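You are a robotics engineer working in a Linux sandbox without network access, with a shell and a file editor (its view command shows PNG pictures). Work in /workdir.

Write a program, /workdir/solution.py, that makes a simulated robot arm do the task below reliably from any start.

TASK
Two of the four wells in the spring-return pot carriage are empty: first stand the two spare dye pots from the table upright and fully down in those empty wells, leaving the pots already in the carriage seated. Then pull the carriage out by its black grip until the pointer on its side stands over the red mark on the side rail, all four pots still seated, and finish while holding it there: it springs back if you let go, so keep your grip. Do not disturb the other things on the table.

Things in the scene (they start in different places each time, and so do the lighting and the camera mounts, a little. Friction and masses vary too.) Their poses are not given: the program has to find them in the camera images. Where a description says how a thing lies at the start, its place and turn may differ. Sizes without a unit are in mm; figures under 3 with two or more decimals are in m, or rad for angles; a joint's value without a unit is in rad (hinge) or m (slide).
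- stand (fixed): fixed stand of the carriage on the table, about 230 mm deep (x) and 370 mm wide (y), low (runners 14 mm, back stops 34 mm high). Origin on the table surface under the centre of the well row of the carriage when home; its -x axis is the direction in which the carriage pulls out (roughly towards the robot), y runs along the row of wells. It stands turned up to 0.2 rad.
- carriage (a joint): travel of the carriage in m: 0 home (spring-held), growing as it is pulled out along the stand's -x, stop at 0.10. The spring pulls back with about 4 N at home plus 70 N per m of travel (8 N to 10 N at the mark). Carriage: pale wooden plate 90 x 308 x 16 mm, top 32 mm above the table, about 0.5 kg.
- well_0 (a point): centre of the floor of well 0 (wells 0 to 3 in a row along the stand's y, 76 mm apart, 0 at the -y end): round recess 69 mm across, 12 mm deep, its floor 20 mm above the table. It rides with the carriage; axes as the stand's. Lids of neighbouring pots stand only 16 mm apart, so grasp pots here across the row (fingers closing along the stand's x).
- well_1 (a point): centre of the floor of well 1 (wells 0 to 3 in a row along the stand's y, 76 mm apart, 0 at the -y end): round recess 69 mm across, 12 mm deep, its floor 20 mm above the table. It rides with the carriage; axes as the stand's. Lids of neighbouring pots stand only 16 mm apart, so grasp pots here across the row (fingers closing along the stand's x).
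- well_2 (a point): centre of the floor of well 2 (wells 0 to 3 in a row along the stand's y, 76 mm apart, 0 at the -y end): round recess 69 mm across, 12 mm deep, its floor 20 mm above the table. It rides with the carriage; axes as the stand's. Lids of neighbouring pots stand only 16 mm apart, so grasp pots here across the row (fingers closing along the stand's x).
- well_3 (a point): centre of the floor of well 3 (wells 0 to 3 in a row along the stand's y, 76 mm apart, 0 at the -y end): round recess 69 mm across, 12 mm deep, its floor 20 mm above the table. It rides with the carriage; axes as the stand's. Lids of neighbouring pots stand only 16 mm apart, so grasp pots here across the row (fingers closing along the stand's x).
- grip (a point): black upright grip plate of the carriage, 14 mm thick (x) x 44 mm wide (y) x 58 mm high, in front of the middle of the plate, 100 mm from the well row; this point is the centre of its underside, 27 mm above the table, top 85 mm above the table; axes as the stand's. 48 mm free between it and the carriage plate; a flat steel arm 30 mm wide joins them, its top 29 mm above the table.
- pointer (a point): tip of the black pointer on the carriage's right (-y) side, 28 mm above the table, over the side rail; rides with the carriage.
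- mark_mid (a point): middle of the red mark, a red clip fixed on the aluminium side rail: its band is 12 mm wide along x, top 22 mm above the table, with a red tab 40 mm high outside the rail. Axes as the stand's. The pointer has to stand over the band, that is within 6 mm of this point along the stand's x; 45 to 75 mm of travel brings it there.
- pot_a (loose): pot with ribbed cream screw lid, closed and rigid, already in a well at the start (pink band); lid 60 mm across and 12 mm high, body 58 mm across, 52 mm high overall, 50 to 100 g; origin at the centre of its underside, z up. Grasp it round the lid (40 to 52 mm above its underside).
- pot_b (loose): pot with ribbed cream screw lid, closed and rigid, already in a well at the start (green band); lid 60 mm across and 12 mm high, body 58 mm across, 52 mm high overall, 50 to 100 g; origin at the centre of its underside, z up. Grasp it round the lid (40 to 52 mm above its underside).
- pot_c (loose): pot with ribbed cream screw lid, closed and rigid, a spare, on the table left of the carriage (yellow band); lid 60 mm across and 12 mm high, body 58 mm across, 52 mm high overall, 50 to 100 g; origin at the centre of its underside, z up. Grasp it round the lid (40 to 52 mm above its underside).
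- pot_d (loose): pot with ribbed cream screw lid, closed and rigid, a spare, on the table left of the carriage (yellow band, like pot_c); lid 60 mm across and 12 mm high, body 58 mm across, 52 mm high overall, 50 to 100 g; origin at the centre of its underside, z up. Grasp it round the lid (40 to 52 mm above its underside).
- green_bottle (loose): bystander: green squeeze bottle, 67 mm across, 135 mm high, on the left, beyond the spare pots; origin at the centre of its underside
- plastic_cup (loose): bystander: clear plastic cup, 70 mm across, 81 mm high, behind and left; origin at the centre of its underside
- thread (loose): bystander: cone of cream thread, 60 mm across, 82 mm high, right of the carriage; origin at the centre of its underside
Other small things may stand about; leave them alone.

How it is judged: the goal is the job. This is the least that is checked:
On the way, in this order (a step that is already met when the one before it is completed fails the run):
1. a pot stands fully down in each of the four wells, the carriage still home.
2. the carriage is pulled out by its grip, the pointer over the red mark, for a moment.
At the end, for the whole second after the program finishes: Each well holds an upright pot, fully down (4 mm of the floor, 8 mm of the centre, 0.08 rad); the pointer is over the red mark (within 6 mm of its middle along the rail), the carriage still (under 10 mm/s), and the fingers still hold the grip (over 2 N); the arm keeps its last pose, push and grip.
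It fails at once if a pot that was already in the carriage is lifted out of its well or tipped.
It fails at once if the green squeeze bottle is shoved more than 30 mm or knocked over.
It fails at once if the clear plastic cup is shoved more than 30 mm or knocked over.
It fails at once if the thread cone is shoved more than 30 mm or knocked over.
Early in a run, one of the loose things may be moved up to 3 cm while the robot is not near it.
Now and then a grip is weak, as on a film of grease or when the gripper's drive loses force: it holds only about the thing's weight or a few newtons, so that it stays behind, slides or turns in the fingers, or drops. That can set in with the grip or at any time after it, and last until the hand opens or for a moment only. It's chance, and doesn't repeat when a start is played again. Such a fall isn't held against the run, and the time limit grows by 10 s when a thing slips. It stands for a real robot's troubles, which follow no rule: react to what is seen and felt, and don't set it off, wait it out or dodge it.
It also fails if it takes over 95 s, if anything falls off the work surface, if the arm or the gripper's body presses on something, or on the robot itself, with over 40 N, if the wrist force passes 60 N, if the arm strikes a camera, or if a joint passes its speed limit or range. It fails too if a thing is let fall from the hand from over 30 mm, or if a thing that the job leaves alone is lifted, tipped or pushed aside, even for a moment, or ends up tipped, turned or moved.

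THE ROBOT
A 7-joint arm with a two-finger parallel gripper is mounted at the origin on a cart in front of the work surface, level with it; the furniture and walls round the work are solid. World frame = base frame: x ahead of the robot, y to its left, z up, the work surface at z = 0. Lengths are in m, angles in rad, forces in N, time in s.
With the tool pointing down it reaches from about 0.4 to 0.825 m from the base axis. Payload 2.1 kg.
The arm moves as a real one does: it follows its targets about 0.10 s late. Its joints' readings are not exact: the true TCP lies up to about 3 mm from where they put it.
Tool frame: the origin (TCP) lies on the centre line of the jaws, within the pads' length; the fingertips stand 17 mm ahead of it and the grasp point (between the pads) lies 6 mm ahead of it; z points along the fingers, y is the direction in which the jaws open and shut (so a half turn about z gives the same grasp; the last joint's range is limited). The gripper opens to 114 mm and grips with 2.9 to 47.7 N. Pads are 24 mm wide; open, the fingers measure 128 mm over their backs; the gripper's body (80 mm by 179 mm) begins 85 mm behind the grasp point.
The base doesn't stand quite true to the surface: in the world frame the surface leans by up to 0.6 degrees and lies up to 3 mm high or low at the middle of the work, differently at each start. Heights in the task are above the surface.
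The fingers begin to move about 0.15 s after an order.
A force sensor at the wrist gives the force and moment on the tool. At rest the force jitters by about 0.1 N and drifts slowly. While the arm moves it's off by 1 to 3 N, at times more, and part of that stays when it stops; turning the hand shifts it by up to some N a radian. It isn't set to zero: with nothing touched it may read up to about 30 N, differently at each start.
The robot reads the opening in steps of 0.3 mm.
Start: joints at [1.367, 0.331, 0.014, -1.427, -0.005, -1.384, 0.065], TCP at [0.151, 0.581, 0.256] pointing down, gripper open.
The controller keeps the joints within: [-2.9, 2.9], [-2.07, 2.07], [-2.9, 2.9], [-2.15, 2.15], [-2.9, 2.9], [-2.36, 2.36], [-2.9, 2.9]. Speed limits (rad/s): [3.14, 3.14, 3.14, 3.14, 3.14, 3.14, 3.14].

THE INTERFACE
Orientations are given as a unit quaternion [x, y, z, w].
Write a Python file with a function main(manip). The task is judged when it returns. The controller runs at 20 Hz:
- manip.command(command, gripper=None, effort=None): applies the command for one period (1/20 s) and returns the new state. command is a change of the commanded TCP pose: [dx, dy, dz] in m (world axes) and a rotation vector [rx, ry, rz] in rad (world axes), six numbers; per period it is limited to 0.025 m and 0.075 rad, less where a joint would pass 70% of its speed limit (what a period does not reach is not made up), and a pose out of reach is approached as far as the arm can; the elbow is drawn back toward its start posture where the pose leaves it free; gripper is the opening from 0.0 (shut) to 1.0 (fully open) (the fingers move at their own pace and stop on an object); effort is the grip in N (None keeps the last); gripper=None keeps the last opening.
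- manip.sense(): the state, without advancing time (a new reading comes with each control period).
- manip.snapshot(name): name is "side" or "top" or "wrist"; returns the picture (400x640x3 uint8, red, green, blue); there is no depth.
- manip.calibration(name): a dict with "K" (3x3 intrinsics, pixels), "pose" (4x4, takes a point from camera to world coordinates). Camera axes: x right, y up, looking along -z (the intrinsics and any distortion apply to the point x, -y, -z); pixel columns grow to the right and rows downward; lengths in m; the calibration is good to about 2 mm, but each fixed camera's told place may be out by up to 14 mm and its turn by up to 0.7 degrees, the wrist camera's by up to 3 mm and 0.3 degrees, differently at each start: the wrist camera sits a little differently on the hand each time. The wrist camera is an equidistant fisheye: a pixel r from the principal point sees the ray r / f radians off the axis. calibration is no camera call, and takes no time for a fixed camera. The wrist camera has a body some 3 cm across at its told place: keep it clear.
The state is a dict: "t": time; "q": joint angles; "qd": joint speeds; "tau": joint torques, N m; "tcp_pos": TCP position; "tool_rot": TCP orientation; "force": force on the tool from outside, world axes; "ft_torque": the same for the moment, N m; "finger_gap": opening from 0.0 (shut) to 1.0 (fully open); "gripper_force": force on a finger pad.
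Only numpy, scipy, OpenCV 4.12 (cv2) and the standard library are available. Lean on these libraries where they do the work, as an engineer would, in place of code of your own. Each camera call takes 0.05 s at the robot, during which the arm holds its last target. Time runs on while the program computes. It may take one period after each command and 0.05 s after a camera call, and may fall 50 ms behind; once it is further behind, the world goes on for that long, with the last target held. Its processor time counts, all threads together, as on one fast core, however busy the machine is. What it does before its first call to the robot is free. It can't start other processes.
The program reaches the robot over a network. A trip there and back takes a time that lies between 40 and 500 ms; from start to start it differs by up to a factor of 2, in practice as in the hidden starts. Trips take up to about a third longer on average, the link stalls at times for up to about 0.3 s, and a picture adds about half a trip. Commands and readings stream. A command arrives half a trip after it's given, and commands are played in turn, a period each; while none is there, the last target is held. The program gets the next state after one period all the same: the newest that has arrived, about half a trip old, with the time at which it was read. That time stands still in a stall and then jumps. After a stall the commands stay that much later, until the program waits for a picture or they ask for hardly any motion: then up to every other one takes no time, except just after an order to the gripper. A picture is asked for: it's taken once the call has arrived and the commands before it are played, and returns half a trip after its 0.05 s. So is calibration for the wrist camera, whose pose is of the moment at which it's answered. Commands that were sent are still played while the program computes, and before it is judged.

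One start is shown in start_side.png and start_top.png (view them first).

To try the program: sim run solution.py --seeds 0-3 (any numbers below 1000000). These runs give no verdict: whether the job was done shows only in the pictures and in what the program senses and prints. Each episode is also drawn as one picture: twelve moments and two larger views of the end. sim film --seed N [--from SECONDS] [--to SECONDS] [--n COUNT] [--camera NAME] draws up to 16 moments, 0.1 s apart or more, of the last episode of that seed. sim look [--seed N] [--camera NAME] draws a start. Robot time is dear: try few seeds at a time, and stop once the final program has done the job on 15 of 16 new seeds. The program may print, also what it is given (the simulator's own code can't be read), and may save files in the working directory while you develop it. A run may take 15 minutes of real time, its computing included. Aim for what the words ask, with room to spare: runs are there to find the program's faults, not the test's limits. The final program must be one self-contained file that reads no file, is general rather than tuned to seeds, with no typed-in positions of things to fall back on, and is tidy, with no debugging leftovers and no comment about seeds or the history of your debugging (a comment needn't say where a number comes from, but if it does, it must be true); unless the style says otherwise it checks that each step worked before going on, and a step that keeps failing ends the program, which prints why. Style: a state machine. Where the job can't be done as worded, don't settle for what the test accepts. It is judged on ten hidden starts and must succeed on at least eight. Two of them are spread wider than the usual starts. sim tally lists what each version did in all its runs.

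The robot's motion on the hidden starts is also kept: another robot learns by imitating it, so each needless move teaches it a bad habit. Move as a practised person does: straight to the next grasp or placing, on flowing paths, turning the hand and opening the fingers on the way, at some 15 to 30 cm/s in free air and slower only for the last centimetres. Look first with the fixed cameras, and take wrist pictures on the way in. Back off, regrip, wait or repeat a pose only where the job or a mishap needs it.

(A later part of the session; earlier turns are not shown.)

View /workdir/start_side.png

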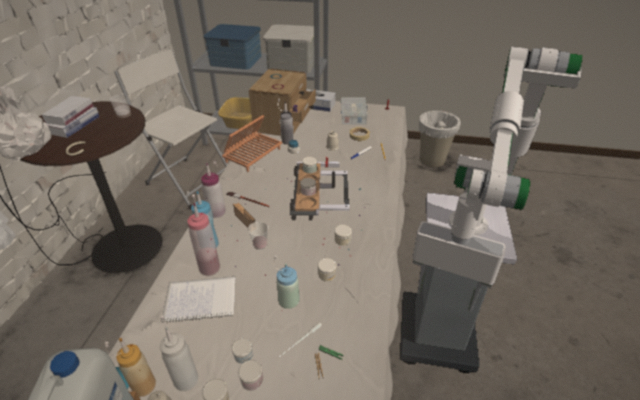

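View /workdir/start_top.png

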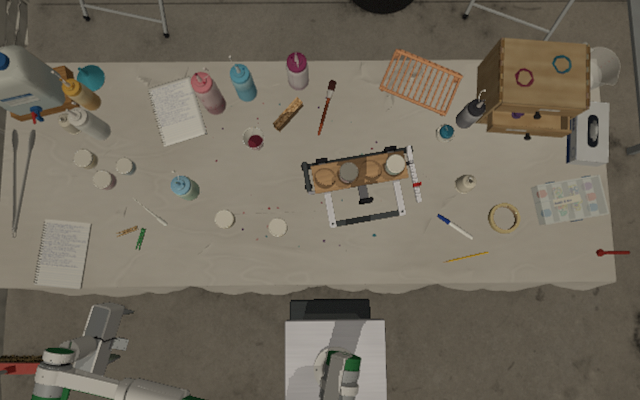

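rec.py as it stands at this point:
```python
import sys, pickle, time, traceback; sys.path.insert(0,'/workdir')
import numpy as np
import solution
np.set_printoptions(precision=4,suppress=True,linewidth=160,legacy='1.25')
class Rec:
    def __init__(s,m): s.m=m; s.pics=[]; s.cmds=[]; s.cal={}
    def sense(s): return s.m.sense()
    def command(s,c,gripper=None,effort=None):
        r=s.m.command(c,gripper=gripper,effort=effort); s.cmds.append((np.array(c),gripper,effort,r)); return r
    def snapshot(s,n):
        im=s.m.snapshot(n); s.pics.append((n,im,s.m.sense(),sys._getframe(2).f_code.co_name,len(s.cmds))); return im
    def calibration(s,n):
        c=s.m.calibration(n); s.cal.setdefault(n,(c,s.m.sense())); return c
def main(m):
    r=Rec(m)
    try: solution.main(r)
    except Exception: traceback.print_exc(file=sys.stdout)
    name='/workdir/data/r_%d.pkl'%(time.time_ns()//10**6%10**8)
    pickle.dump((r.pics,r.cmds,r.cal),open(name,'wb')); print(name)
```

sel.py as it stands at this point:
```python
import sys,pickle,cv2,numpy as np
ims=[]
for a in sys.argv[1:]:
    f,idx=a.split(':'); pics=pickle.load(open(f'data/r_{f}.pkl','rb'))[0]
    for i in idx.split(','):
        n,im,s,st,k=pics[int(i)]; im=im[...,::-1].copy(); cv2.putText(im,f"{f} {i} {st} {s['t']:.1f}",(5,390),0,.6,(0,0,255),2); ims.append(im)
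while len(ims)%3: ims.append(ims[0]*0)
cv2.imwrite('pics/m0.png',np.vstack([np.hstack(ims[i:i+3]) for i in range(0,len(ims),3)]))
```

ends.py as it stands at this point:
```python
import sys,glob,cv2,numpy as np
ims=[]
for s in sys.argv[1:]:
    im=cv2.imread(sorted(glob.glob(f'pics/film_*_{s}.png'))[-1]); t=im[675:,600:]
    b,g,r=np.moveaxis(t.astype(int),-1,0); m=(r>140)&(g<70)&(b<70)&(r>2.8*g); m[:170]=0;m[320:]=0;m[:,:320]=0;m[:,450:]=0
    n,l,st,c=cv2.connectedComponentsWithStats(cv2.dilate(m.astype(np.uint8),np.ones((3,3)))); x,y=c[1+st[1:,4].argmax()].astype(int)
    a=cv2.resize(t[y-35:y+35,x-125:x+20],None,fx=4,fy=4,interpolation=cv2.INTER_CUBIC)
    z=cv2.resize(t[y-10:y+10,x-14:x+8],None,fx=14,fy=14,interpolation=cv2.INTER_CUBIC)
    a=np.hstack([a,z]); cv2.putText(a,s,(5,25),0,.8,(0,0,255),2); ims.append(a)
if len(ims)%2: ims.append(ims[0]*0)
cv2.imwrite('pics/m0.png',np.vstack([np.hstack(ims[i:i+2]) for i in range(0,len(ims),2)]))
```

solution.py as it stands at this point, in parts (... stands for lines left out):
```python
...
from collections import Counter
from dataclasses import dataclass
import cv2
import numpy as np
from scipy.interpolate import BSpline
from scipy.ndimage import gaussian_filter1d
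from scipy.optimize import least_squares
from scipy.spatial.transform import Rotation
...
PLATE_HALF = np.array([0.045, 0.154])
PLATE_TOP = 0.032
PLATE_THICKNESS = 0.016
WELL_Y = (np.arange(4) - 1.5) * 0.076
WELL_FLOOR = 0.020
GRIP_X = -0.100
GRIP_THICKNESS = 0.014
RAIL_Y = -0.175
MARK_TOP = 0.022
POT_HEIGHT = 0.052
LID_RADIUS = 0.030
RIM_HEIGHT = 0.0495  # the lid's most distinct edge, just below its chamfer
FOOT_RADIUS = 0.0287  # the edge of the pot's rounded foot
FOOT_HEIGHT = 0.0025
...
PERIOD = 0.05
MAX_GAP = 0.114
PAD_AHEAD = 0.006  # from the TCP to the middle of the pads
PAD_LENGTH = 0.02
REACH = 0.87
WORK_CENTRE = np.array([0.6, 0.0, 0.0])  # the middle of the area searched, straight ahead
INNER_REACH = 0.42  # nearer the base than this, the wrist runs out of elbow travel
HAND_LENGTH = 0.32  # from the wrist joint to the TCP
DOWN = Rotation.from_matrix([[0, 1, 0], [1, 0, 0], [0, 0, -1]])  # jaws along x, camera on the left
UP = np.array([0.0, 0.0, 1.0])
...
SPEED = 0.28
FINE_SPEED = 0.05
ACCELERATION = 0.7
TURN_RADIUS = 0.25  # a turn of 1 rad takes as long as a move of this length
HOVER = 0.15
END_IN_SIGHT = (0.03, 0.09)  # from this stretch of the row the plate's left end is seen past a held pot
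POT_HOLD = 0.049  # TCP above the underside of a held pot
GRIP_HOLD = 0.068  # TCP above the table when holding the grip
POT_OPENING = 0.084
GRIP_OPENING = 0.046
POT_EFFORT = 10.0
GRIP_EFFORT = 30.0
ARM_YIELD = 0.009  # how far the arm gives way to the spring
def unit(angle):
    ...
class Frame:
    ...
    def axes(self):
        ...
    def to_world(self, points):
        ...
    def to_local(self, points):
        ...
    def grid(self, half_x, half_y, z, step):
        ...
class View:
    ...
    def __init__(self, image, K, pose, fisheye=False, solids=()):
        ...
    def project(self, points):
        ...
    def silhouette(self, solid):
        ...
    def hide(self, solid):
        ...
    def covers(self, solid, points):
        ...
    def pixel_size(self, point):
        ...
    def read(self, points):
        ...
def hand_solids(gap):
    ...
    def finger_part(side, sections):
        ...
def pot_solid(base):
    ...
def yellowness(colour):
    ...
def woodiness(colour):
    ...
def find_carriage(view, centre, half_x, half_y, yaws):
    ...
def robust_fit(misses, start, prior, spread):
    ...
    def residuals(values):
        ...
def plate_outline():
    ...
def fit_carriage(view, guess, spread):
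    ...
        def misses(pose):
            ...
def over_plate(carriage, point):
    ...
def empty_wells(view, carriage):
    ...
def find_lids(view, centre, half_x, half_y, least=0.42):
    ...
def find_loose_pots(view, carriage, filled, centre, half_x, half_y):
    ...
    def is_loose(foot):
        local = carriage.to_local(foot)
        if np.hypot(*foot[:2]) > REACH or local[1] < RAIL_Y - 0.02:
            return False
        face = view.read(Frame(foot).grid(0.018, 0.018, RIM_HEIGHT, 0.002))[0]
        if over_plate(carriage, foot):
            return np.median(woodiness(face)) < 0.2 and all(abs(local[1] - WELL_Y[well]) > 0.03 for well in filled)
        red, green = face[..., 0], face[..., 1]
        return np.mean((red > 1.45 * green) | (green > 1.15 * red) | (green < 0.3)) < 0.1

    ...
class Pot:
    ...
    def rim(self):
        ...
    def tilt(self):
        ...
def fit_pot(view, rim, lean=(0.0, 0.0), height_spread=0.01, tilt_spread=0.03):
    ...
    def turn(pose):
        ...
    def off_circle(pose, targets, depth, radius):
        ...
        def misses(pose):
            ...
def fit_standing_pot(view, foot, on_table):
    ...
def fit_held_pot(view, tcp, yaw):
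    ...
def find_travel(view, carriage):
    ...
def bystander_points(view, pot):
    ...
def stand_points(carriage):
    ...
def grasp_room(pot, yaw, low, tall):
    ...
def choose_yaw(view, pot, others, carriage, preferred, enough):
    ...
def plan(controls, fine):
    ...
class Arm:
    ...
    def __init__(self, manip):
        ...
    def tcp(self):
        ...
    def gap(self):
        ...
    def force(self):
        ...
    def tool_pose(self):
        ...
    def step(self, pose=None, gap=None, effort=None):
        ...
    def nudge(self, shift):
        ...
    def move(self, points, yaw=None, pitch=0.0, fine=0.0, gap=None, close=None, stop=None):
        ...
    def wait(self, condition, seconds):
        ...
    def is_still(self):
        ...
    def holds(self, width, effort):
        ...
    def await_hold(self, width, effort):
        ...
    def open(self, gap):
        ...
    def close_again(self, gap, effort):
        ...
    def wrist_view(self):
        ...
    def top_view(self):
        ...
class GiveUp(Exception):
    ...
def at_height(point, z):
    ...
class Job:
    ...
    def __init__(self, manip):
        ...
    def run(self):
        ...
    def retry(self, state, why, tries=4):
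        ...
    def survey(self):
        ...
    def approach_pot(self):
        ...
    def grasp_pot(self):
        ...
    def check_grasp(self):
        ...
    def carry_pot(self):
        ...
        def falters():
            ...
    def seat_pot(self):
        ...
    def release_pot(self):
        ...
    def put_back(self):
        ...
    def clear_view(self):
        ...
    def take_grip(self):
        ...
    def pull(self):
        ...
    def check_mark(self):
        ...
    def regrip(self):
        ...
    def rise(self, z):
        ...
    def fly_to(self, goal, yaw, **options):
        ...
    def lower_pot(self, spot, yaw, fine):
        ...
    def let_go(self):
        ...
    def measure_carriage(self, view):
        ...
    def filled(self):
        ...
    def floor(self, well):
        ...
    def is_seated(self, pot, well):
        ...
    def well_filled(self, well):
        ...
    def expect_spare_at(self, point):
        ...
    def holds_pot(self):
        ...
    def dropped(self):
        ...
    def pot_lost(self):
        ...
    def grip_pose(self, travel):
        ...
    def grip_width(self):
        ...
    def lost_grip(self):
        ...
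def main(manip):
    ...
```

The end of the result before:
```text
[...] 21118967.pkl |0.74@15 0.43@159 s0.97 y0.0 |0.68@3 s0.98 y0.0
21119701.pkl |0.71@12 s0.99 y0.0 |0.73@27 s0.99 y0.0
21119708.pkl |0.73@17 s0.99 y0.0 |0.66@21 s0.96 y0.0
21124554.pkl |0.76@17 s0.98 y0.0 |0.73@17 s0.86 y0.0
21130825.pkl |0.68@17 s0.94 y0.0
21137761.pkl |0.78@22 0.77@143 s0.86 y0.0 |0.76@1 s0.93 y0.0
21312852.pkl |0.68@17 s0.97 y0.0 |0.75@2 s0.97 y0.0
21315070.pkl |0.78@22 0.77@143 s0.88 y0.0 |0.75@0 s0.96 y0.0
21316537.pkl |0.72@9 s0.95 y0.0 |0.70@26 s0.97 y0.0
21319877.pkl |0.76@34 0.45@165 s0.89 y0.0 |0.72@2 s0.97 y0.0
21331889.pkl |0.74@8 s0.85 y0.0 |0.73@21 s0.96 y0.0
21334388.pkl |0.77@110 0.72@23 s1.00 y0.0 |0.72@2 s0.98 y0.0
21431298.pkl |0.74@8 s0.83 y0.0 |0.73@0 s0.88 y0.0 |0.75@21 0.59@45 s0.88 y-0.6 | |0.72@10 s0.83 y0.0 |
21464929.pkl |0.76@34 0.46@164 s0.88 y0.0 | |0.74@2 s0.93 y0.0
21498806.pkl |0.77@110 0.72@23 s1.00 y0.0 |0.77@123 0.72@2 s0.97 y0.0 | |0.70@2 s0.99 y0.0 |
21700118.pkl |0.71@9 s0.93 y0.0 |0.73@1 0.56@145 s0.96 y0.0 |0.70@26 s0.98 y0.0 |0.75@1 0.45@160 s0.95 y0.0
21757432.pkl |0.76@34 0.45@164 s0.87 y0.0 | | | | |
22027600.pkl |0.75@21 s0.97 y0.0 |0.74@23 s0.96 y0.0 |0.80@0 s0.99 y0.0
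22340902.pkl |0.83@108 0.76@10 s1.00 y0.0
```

```bash
cd /workdir; python3 - <<'E'
s=open('solution.py').read()
a='''        return np.mean((red > 1.45 * green) | (green > 1.15 * red) | (green < 0.3)) < 0.1
'''
assert a in s
s=s.replace(a,'''        by_bottle = (np.linalg.norm((bystander_points(view, foot)[1] - foot)[:, :2], axis=1) < 0.05).any()
        return not by_bottle and np.mean((red > 1.45 * green) | (green > 1.15 * red) | (green < 0.3)) < 0.1
''')
open('solution.py','w').write(s)
E
python3 t11.py | head -3; F='^ +[0-9.]+ s  |printed|drawn'; sim run rec.py --seeds 8,5,3007 > r3.txt; grep -Ev "$F" r3.txt | cut -c1-150; FS=$(grep -o 'data/r_.*pkl' r3.txt); python3 t7.py $FS | cut -c1-170; python3 sel.py $(for f in $FS; do echo ${f:7:8}:1,2,3; done)
```

View /workdir/pics/m0.png

```text
[(0.53, 3, array([0.546, 0.26 ])), (0.56, 81, array([0.408, 0.438])), (0.6, 18, array([0.414, 0.362])), (0.6, 41, array([0.34, 0.31])), (0.61, 41, array([0.482, 0.312]))]
[(0.46, 58, array([0.448, 0.18 ])), (0.45, 25, array([0.618, 0.544]))]
[(0.11, 39), (0.12, 31), (0.12, 46), (0.14, 22), (0.14, 43), (0.15, 51), (0.16, 5), (0.18, 8)] [(-0.04, 11), (-0.04, 45), (-0.04, 76)]
seed 8: ran (22.77 s, 0.22 s of it while the program computed)
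  peaks (forces smoothed over 0.04 s; joint_speed as a share of its limit): {'wrist_N': 10.29, 'joint_speed': 0.24}
             the pointer is 0.1 mm from the middle of the mark
    Done: four pots seated, and the carriage held with its pointer over the mark.
    /workdir/data/r_22465047.pkl
seed 5: ran (23.68 s, 0.25 s of it while the program computed)
  peaks (forces smoothed over 0.04 s; joint_speed as a share of its limit): {'wrist_N': 9.27, 'joint_speed': 0.28}
             the pointer is 0.6 mm from the middle of the mark
    Done: four pots seated, and the carriage held with its pointer over the mark.
    /workdir/data/r_22462259.pkl
seed 3007: ran (23.9 s, 0.2 s of it while the program computed)
  peaks (forces smoothed over 0.04 s; joint_speed as a share of its limit): {'wrist_N': 13.35, 'joint_speed': 0.25}
             the pointer is 0.8 mm from the middle of the mark
    Done: four pots seated, and the carriage held with its pointer over the mark.
    /workdir/data/r_22462048.pkl
3 run
data/r_22465047.pkl
 top Frame(origin=array([0.6441, 0.0691, 0.    ]), yaw=0.11056799260042806)  0.091s
 pot [472.8648 262.0959   0.588 ] [-0.002  0.003] 0.94  0.025s
 rough [0.6441 0.0811 0.    ]
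 held [ -0.6966   1.5709 -47.027 ] [ 0.0016 -0.0088] 0.97 Frame(origin=array([0.6441, 0.0778, 0.0017]), yaw=0.1232916260956505) 103 28  0.041s
 seated [-1.1263 -0.5642  0.4411] [ 0.0012 -0.0058] 0.92 [0.6414 0.0769 0.0013]  0.032s
 seated [ 0.7736 -0.4755  0.6247] [ 0.0015 -0.0054] 0.96 [0.6435 0.0774 0.002 ]  0.031s
 pot [406.3897 203.6983   1.4956] [-0.0056  0.0081] 0.99  0.025s
 held [ -0.454    0.5358 -48.6226] [-0.0023 -0.0066] 0.96 Frame(origin=array([0.6437, 0.0777, 0.0019]), yaw=0.12170376236706226) 126 0  0.035s
 seated [-1.38   -0.5138  0.5847] [ 0.0003 -0.0055] 0.91 [0.6406 0.0764 0.0016]  0.032s
  0.000s
data/r_22462259.pkl
 top Frame(origin=array([ 0.6252,  0.104 , -0.    ]), yaw=-0.09728338872081556)  0.089s
 pot [351.6065 272.8315   0.2877] [0.0029 0.0028] 0.99  0.024s
 rough [ 0.6282  0.11   -0.    ]
 held [  1.499    1.5821 -47.1533] [-0.0044 -0.0114] 0.97 Frame(origin=array([0.6296, 0.1094, 0.0006]), yaw=-0.0795886224490854) 106 28  0.036s
 seated [0.5332 0.1145 0.1024] [-0.0059 -0.0124] 0.96 [0.629  0.1095 0.001 ]  0.029s
 pot [535.0042 372.1653   1.2439] [-0.001   0.0015] 0.99  0.023s
 held [  1.3038   0.2005 -47.6873] [-0.002  -0.0118] 0.93 Frame(origin=array([ 0.6288,  0.1095, -0.    ]), yaw=-0.0791281157737594) 128 0  0.032s
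 seated [-0.7374 -0.1322 -0.5317] [-0.0019 -0.0109] 0.92 [ 0.6273  0.1088 -0.    ]  0.029s
  0.000s
data/r_22462048.pkl
 top Frame(origin=array([ 0.6143, -0.0272, -0.    ]), yaw=0.05822195605725026)  0.090s
 pot [388.8844 293.0068  -0.5931] [-0.0018  0.0094] 0.99  0.023s
 rough [ 0.6083 -0.0272 -0.    ]
 held [  0.6792  -1.0612 -47.0397] [ 0.0019 -0.0005] 0.93 Frame(origin=array([ 0.6094, -0.0297,  0.003 ]), yaw=0.07386596934056038) 92 28  0.037s
 seated [-0.6522 -0.1947  0.7948] [ 0.0055 -0.0021] 0.97 [ 0.6069 -0.03    0.0028]  0.030s
 pot [492.5619 351.8762   0.2019] [ 0.0022 -0.0012] 1.00  0.022s
 held [  0.906    0.6299 -49.7551] [-0.0018 -0.0024] 0.98 Frame(origin=array([ 0.6087, -0.0311,  0.0032]), yaw=0.07407012632251626) 125 2  0.033s
 seated [-2.651  -0.3162  0.7811] [ 0.0072 -0.0003] 0.99 [ 0.6055 -0.0311  0.0032]  0.033s
  0.000s
```

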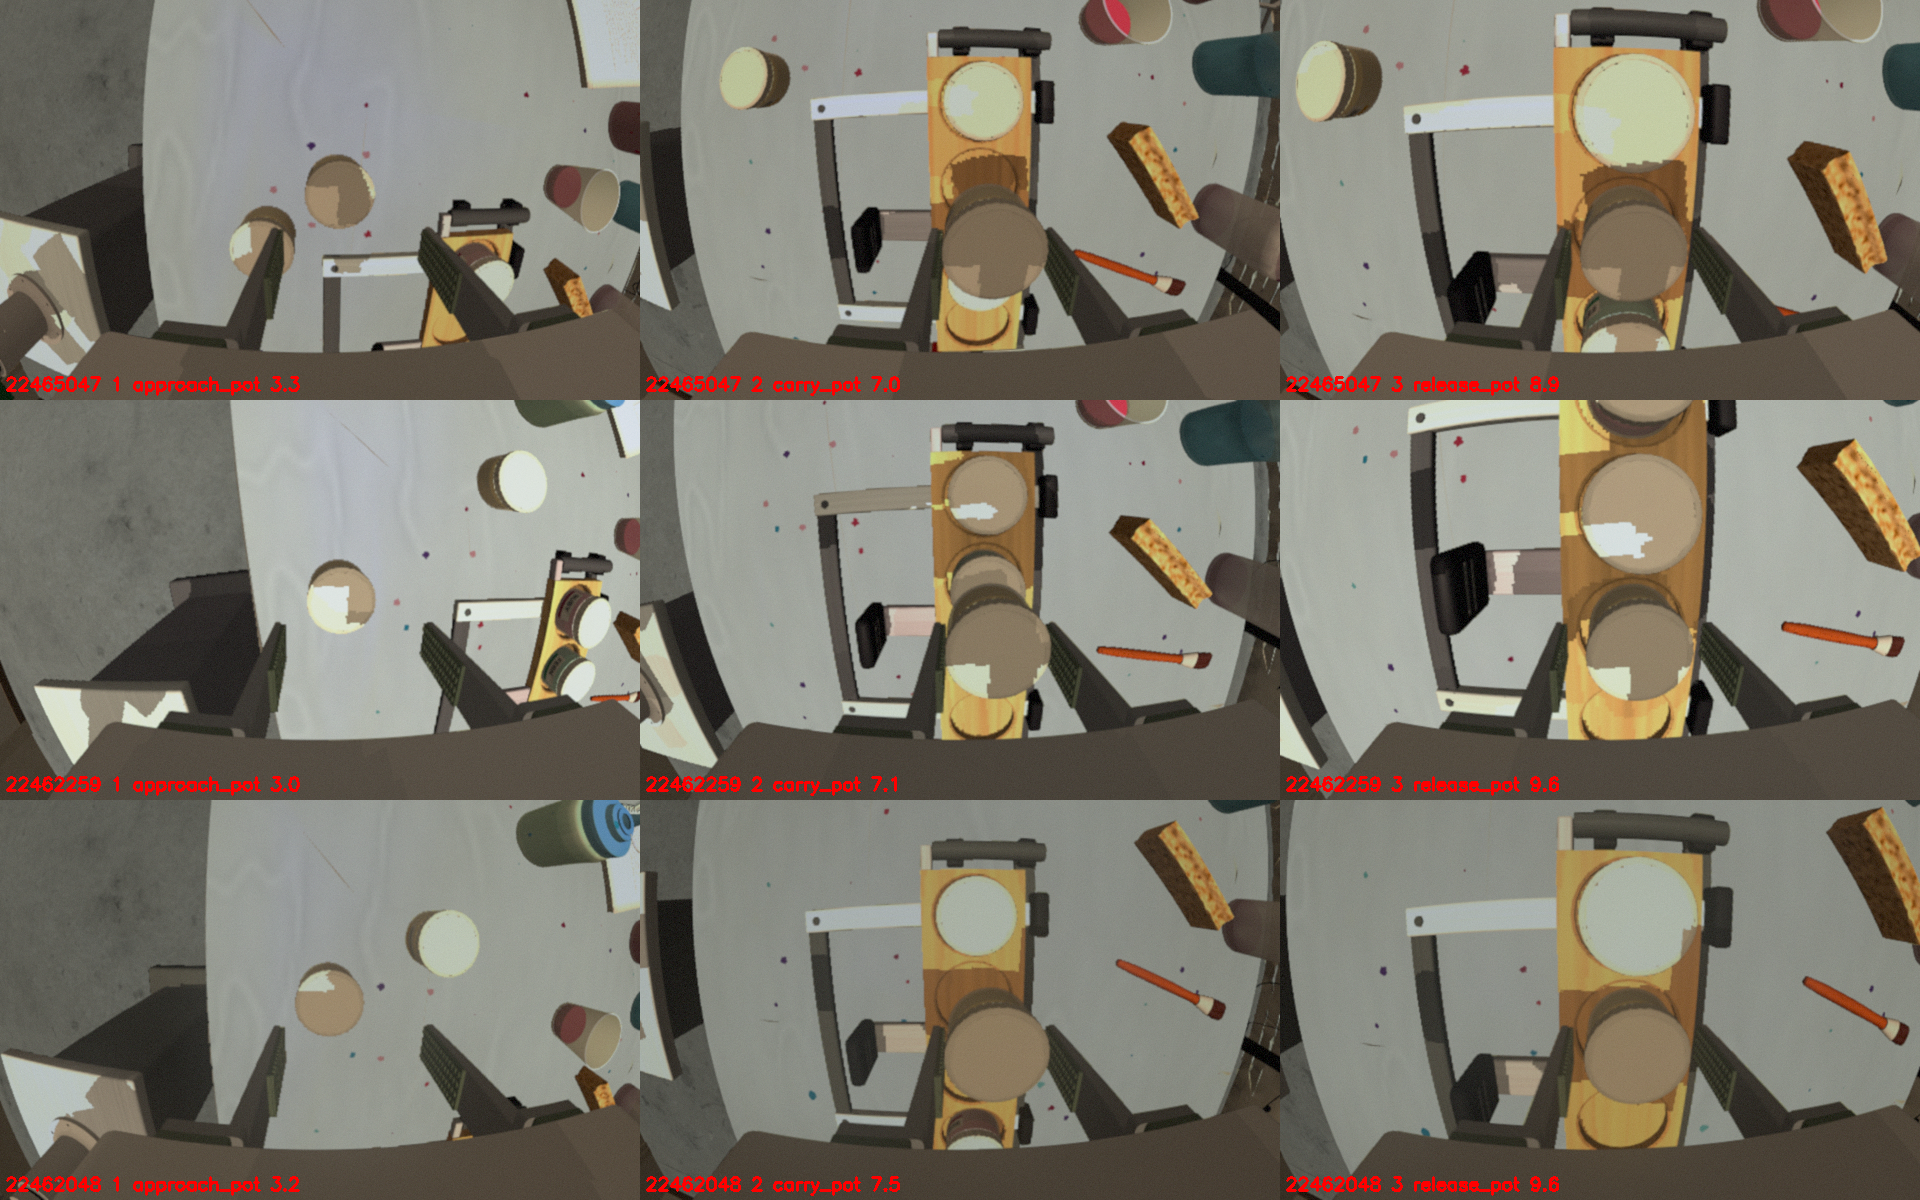

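```bash
cd /workdir; awk 'length>120' solution.py; md5sum solution.py; F='^ +[0-9.]+ s  |printed|drawn'; sim run solution.py --seeds 4000-4007 > r4.txt; grep -Ev "$F" r4.txt | cut -c1-150; python3 ends.py $(seq 4000 4007)
```

View /workdir/pics/m0.png

```text
3fc7b3643ba68194ecd95818df532fe9  solution.py
seed 4000: ran (23.18 s, 0.23 s of it while the program computed)
  peaks (forces smoothed over 0.04 s; joint_speed as a share of its limit): {'wrist_N': 14.06, 'joint_speed': 0.26}
             the pointer is 0.8 mm from the middle of the mark
    Done: four pots seated, and the carriage held with its pointer over the mark.
seed 4001: ran (23.06 s, 0.24 s of it while the program computed)
  peaks (forces smoothed over 0.04 s; joint_speed as a share of its limit): {'wrist_N': 11.11, 'joint_speed': 0.21}
             the pointer is 0.1 mm from the middle of the mark
    Done: four pots seated, and the carriage held with its pointer over the mark.
seed 4002: ran (24.21 s, 0.57 s of it while the program computed)
  peaks (forces smoothed over 0.04 s; joint_speed as a share of its limit): {'wrist_N': 16.75, 'joint_speed': 0.21}
             the pointer is 1.8 mm from the middle of the mark
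    Done: four pots seated, and the carriage held with its pointer over the mark.
seed 4003: ran (24.8 s, 0.23 s of it while the program computed)
  peaks (forces smoothed over 0.04 s; joint_speed as a share of its limit): {'wrist_N': 9.01, 'joint_speed': 0.21}
             the pointer is 0.5 mm from the middle of the mark
    Done: four pots seated, and the carriage held with its pointer over the mark.
seed 4004: ran (24.33 s, 0.17 s of it while the program computed)
  peaks (forces smoothed over 0.04 s; joint_speed as a share of its limit): {'wrist_N': 9.98, 'joint_speed': 0.18}
             the pointer is 0.2 mm from the middle of the mark
    Done: four pots seated, and the carriage held with its pointer over the mark.
seed 4005: ran (23.47 s, 0.2 s of it while the program computed)
  peaks (forces smoothed over 0.04 s; joint_speed as a share of its limit): {'wrist_N': 9.53, 'joint_speed': 0.24}
             the pointer is 0.9 mm from the middle of the mark
    Done: four pots seated, and the carriage held with its pointer over the mark.
seed 4006: ran (23.69 s, 0.23 s of it while the program computed)
  peaks (forces smoothed over 0.04 s; joint_speed as a share of its limit): {'wrist_N': 12.11, 'joint_speed': 0.2}
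             the pointer is 1.9 mm from the middle of the mark
    Done: four pots seated, and the carriage held with its pointer over the mark.
seed 4007: ran (26.73 s, 0.17 s of it while the program computed)
  peaks (forces smoothed over 0.04 s; joint_speed as a share of its limit): {'wrist_N': 13.06, 'joint_speed': 0.2}
             the grip on the pot is weak
             the pointer is 1.2 mm from the middle of the mark
    Done: four pots seated, and the carriage held with its pointer over the mark.
8 run
```

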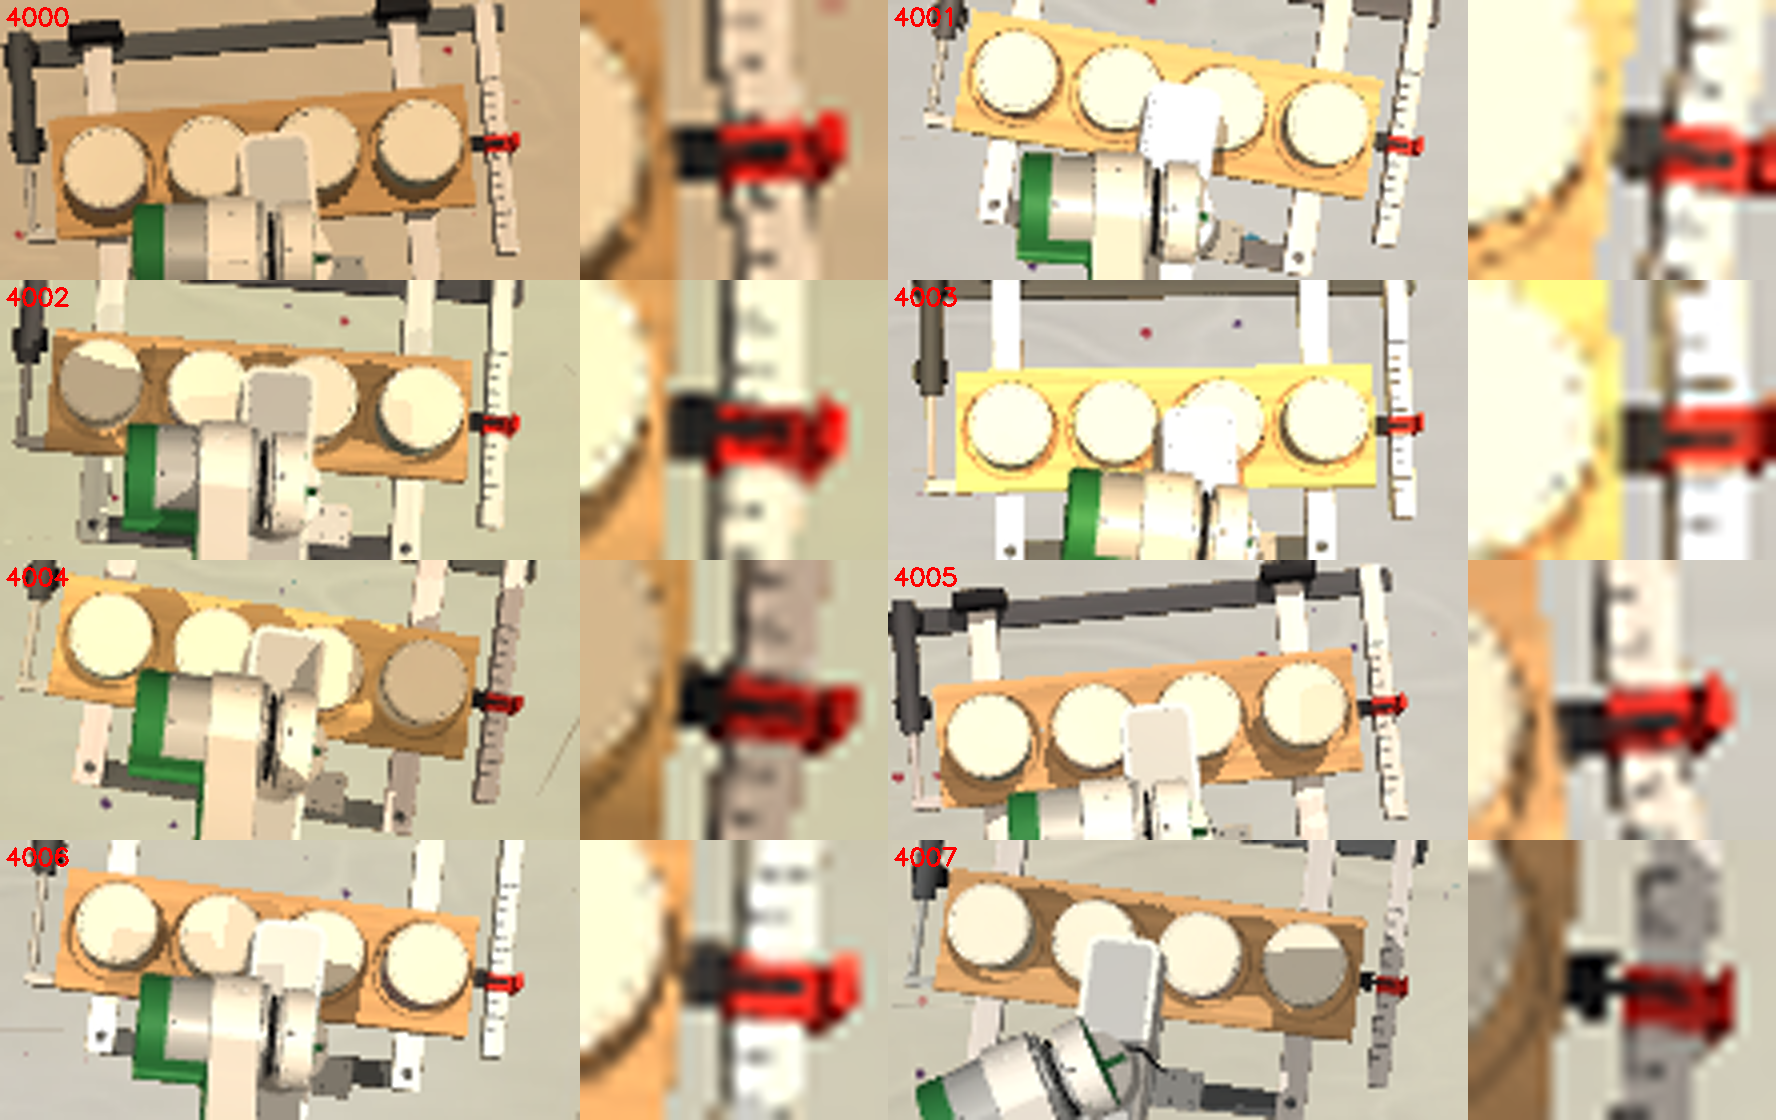

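```bash
cd /workdir; F='^ +[0-9.]+ s  |printed|drawn'; sim run solution.py --seeds 4008-4015 > r5.txt; grep -Ev "$F" r5.txt | cut -c1-150; python3 ends.py $(seq 4008 4015); md5sum solution.py; sim tally
```

View /workdir/pics/m0.png

```text
seed 4008: ran (21.61 s, 0.47 s of it while the program computed)
  peaks (forces smoothed over 0.04 s; joint_speed as a share of its limit): {'wrist_N': 13.15, 'joint_speed': 0.35}
             the pointer is 0.9 mm from the middle of the mark
    Done: four pots seated, and the carriage held with its pointer over the mark.
seed 4009: ran (31.54 s, 0.24 s of it while the program computed)
  peaks (forces smoothed over 0.04 s; joint_speed as a share of its limit): {'wrist_N': 14.86, 'joint_speed': 0.23}
             the grip on the pot is weak
             the pointer is not at rest over the mark
             the pointer is 1.0 mm from the middle of the mark
    Done: four pots seated, and the carriage held with its pointer over the mark.
seed 4010: ran (22.6 s, 0.26 s of it while the program computed)
  peaks (forces smoothed over 0.04 s; joint_speed as a share of its limit): {'wrist_N': 14.74, 'joint_speed': 0.24}
             the pointer is 1.5 mm from the middle of the mark
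    Done: four pots seated, and the carriage held with its pointer over the mark.
seed 4011: ran (24.27 s, 0.31 s of it while the program computed)
  peaks (forces smoothed over 0.04 s; joint_speed as a share of its limit): {'wrist_N': 12.82, 'joint_speed': 0.24}
             the pointer is 1.0 mm from the middle of the mark
    Done: four pots seated, and the carriage held with its pointer over the mark.
seed 4012: ran (24.17 s, 0.26 s of it while the program computed)
  peaks (forces smoothed over 0.04 s; joint_speed as a share of its limit): {'wrist_N': 12.84, 'joint_speed': 0.18}
             the pointer is 1.2 mm from the middle of the mark
    Done: four pots seated, and the carriage held with its pointer over the mark.
seed 4013: ran (23.02 s, 0.28 s of it while the program computed)
  peaks (forces smoothed over 0.04 s; joint_speed as a share of its limit): {'wrist_N': 12.17, 'joint_speed': 0.38}
             the pointer is 1.1 mm from the middle of the mark
    Done: four pots seated, and the carriage held with its pointer over the mark.
seed 4014: ran (25.48 s, 0.49 s of it while the program computed)
  peaks (forces smoothed over 0.04 s; joint_speed as a share of its limit): {'wrist_N': 16.62, 'joint_speed': 0.25}
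             the pointer is not at rest over the mark
             the pointer is 1.5 mm from the middle of the mark
    Done: four pots seated, and the carriage held with its pointer over the mark.
seed 4015: ran (23.94 s, 0.52 s of it while the program computed)
  peaks (forces smoothed over 0.04 s; joint_speed as a share of its limit): {'wrist_N': 9.9, 'joint_speed': 0.25}
             the pointer is 1.0 mm from the middle of the mark
    Done: four pots seated, and the carriage held with its pointer over the mark.
8 run
3fc7b3643ba68194ecd95818df532fe9  solution.py
version 1, probe.py: 1 runs, on seeds 0; peak wrist force 0 N, highest fall 0 mm, largest shift of a thing to be left alone 0 mm
version 2, explore.py: 1 runs, on seeds 23; peak wrist force 2 N, highest fall 0 mm, largest shift of a thing to be left alone 0 mm
version 3, rec.py: 20 runs, on seeds 1,3,5,8,12,23,41,58,66,76,90,100-103,3007; peak wrist force 54 N, highest fall 1 mm, largest shift of a thing to be left alone 0 mm
version 4, f1.py: 1 runs, on seeds 102; peak wrist force 20 N, highest fall 75 mm, largest shift of a thing to be left alone 0 mm
version 5, f2.py: 2 runs, on seeds 100; peak wrist force 11 N, highest fall 19 mm, largest shift of a thing to be left alone 0 mm
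version 6, f3.py: 1 runs, on seeds 103; peak wrist force 12 N, highest fall 53 mm, largest shift of a thing to be left alone 0 mm
version 7, f1.py: 1 runs, on seeds 101; peak wrist force 15 N, highest fall 0 mm, largest shift of a thing to be left alone 0 mm
version 8, solution.py: 11 runs, on seeds 2000-2010; peak wrist force 21 N, highest fall 1 mm, largest shift of a thing to be left alone 0 mm
version 9, rec.py: 1 runs, on seeds 2010; peak wrist force 10 N, highest fall 0 mm, largest shift of a thing to be left alone 0 mm
version 10, solution.py: 11 runs, on seeds 3000-3010; peak wrist force 14 N, highest fall 0 mm, largest shift of a thing to be left alone 0 mm
version 11, rec1.py: 1 runs, on seeds 3007; peak wrist force 1 N, highest fall 0 mm, largest shift of a thing to be left alone 0 mm
version 12, solution.py as it stands: 16 runs, on seeds 4000-4015; peak wrist force 17 N, highest fall 1 mm, largest shift of a thing to be left alone 0 mm
```

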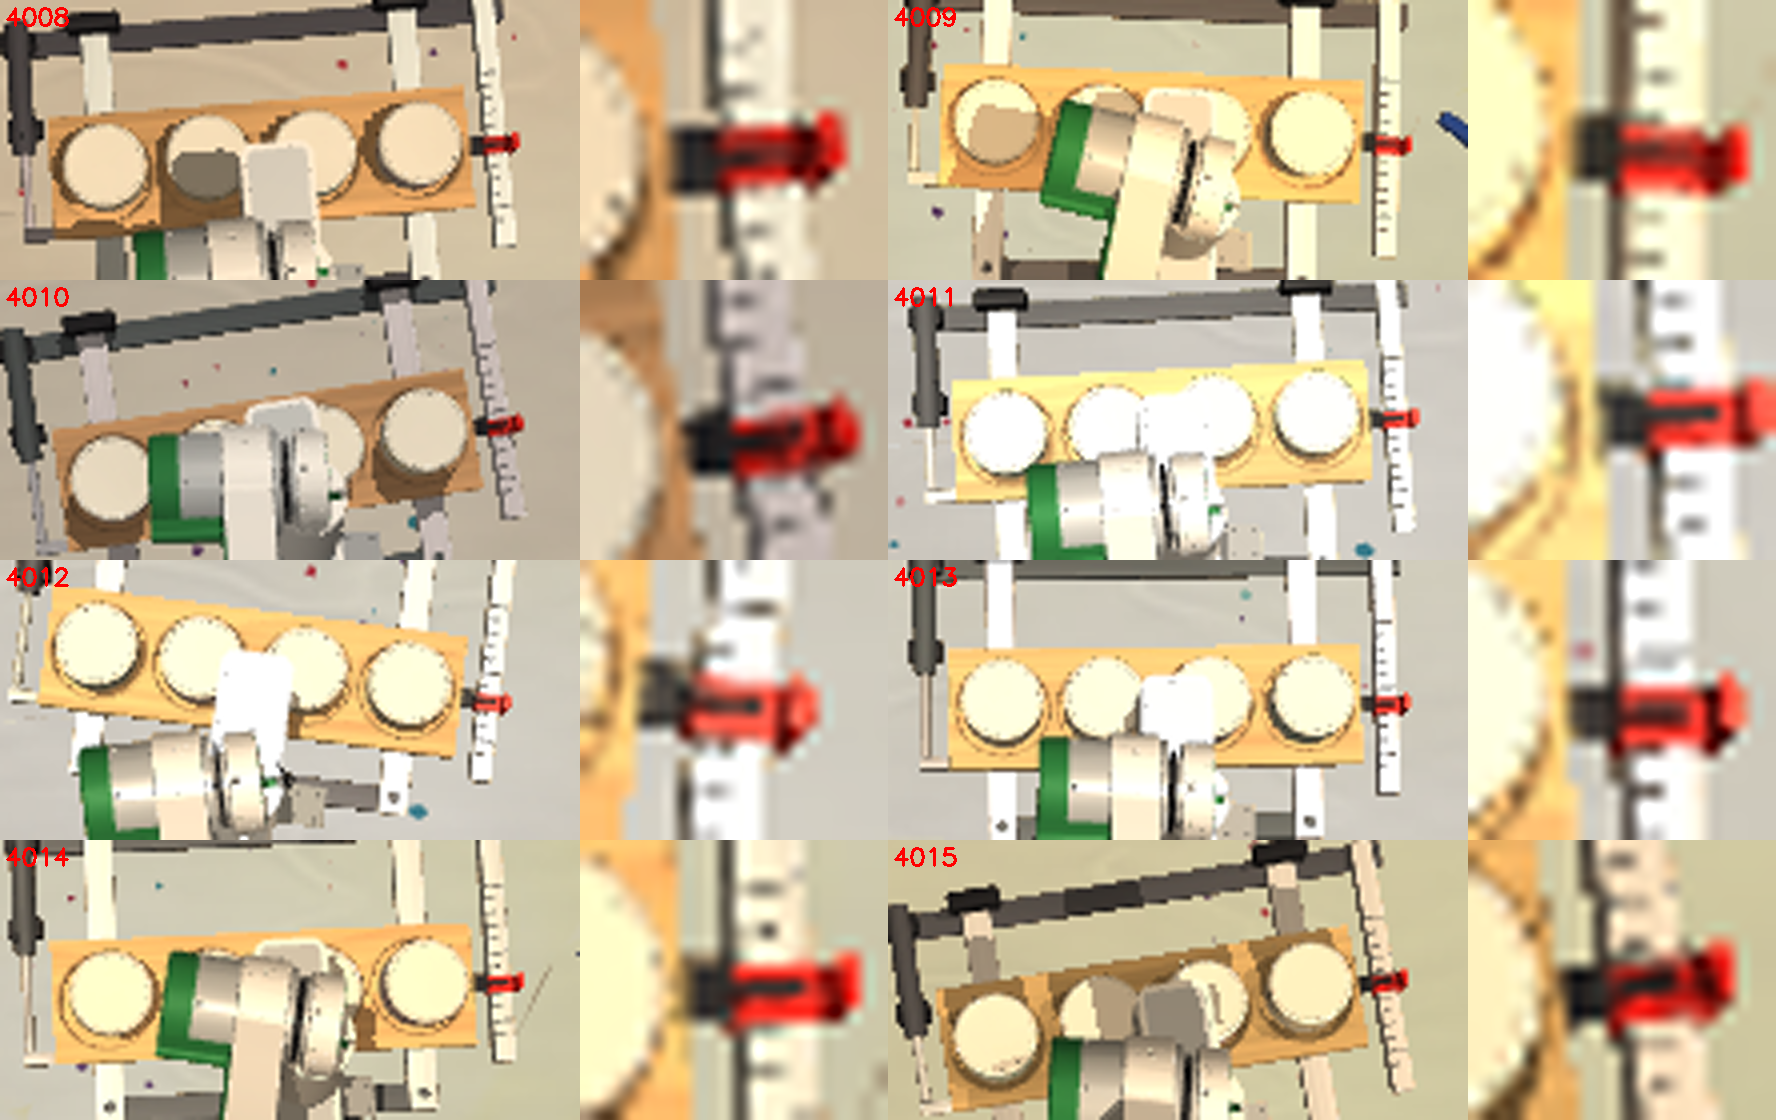

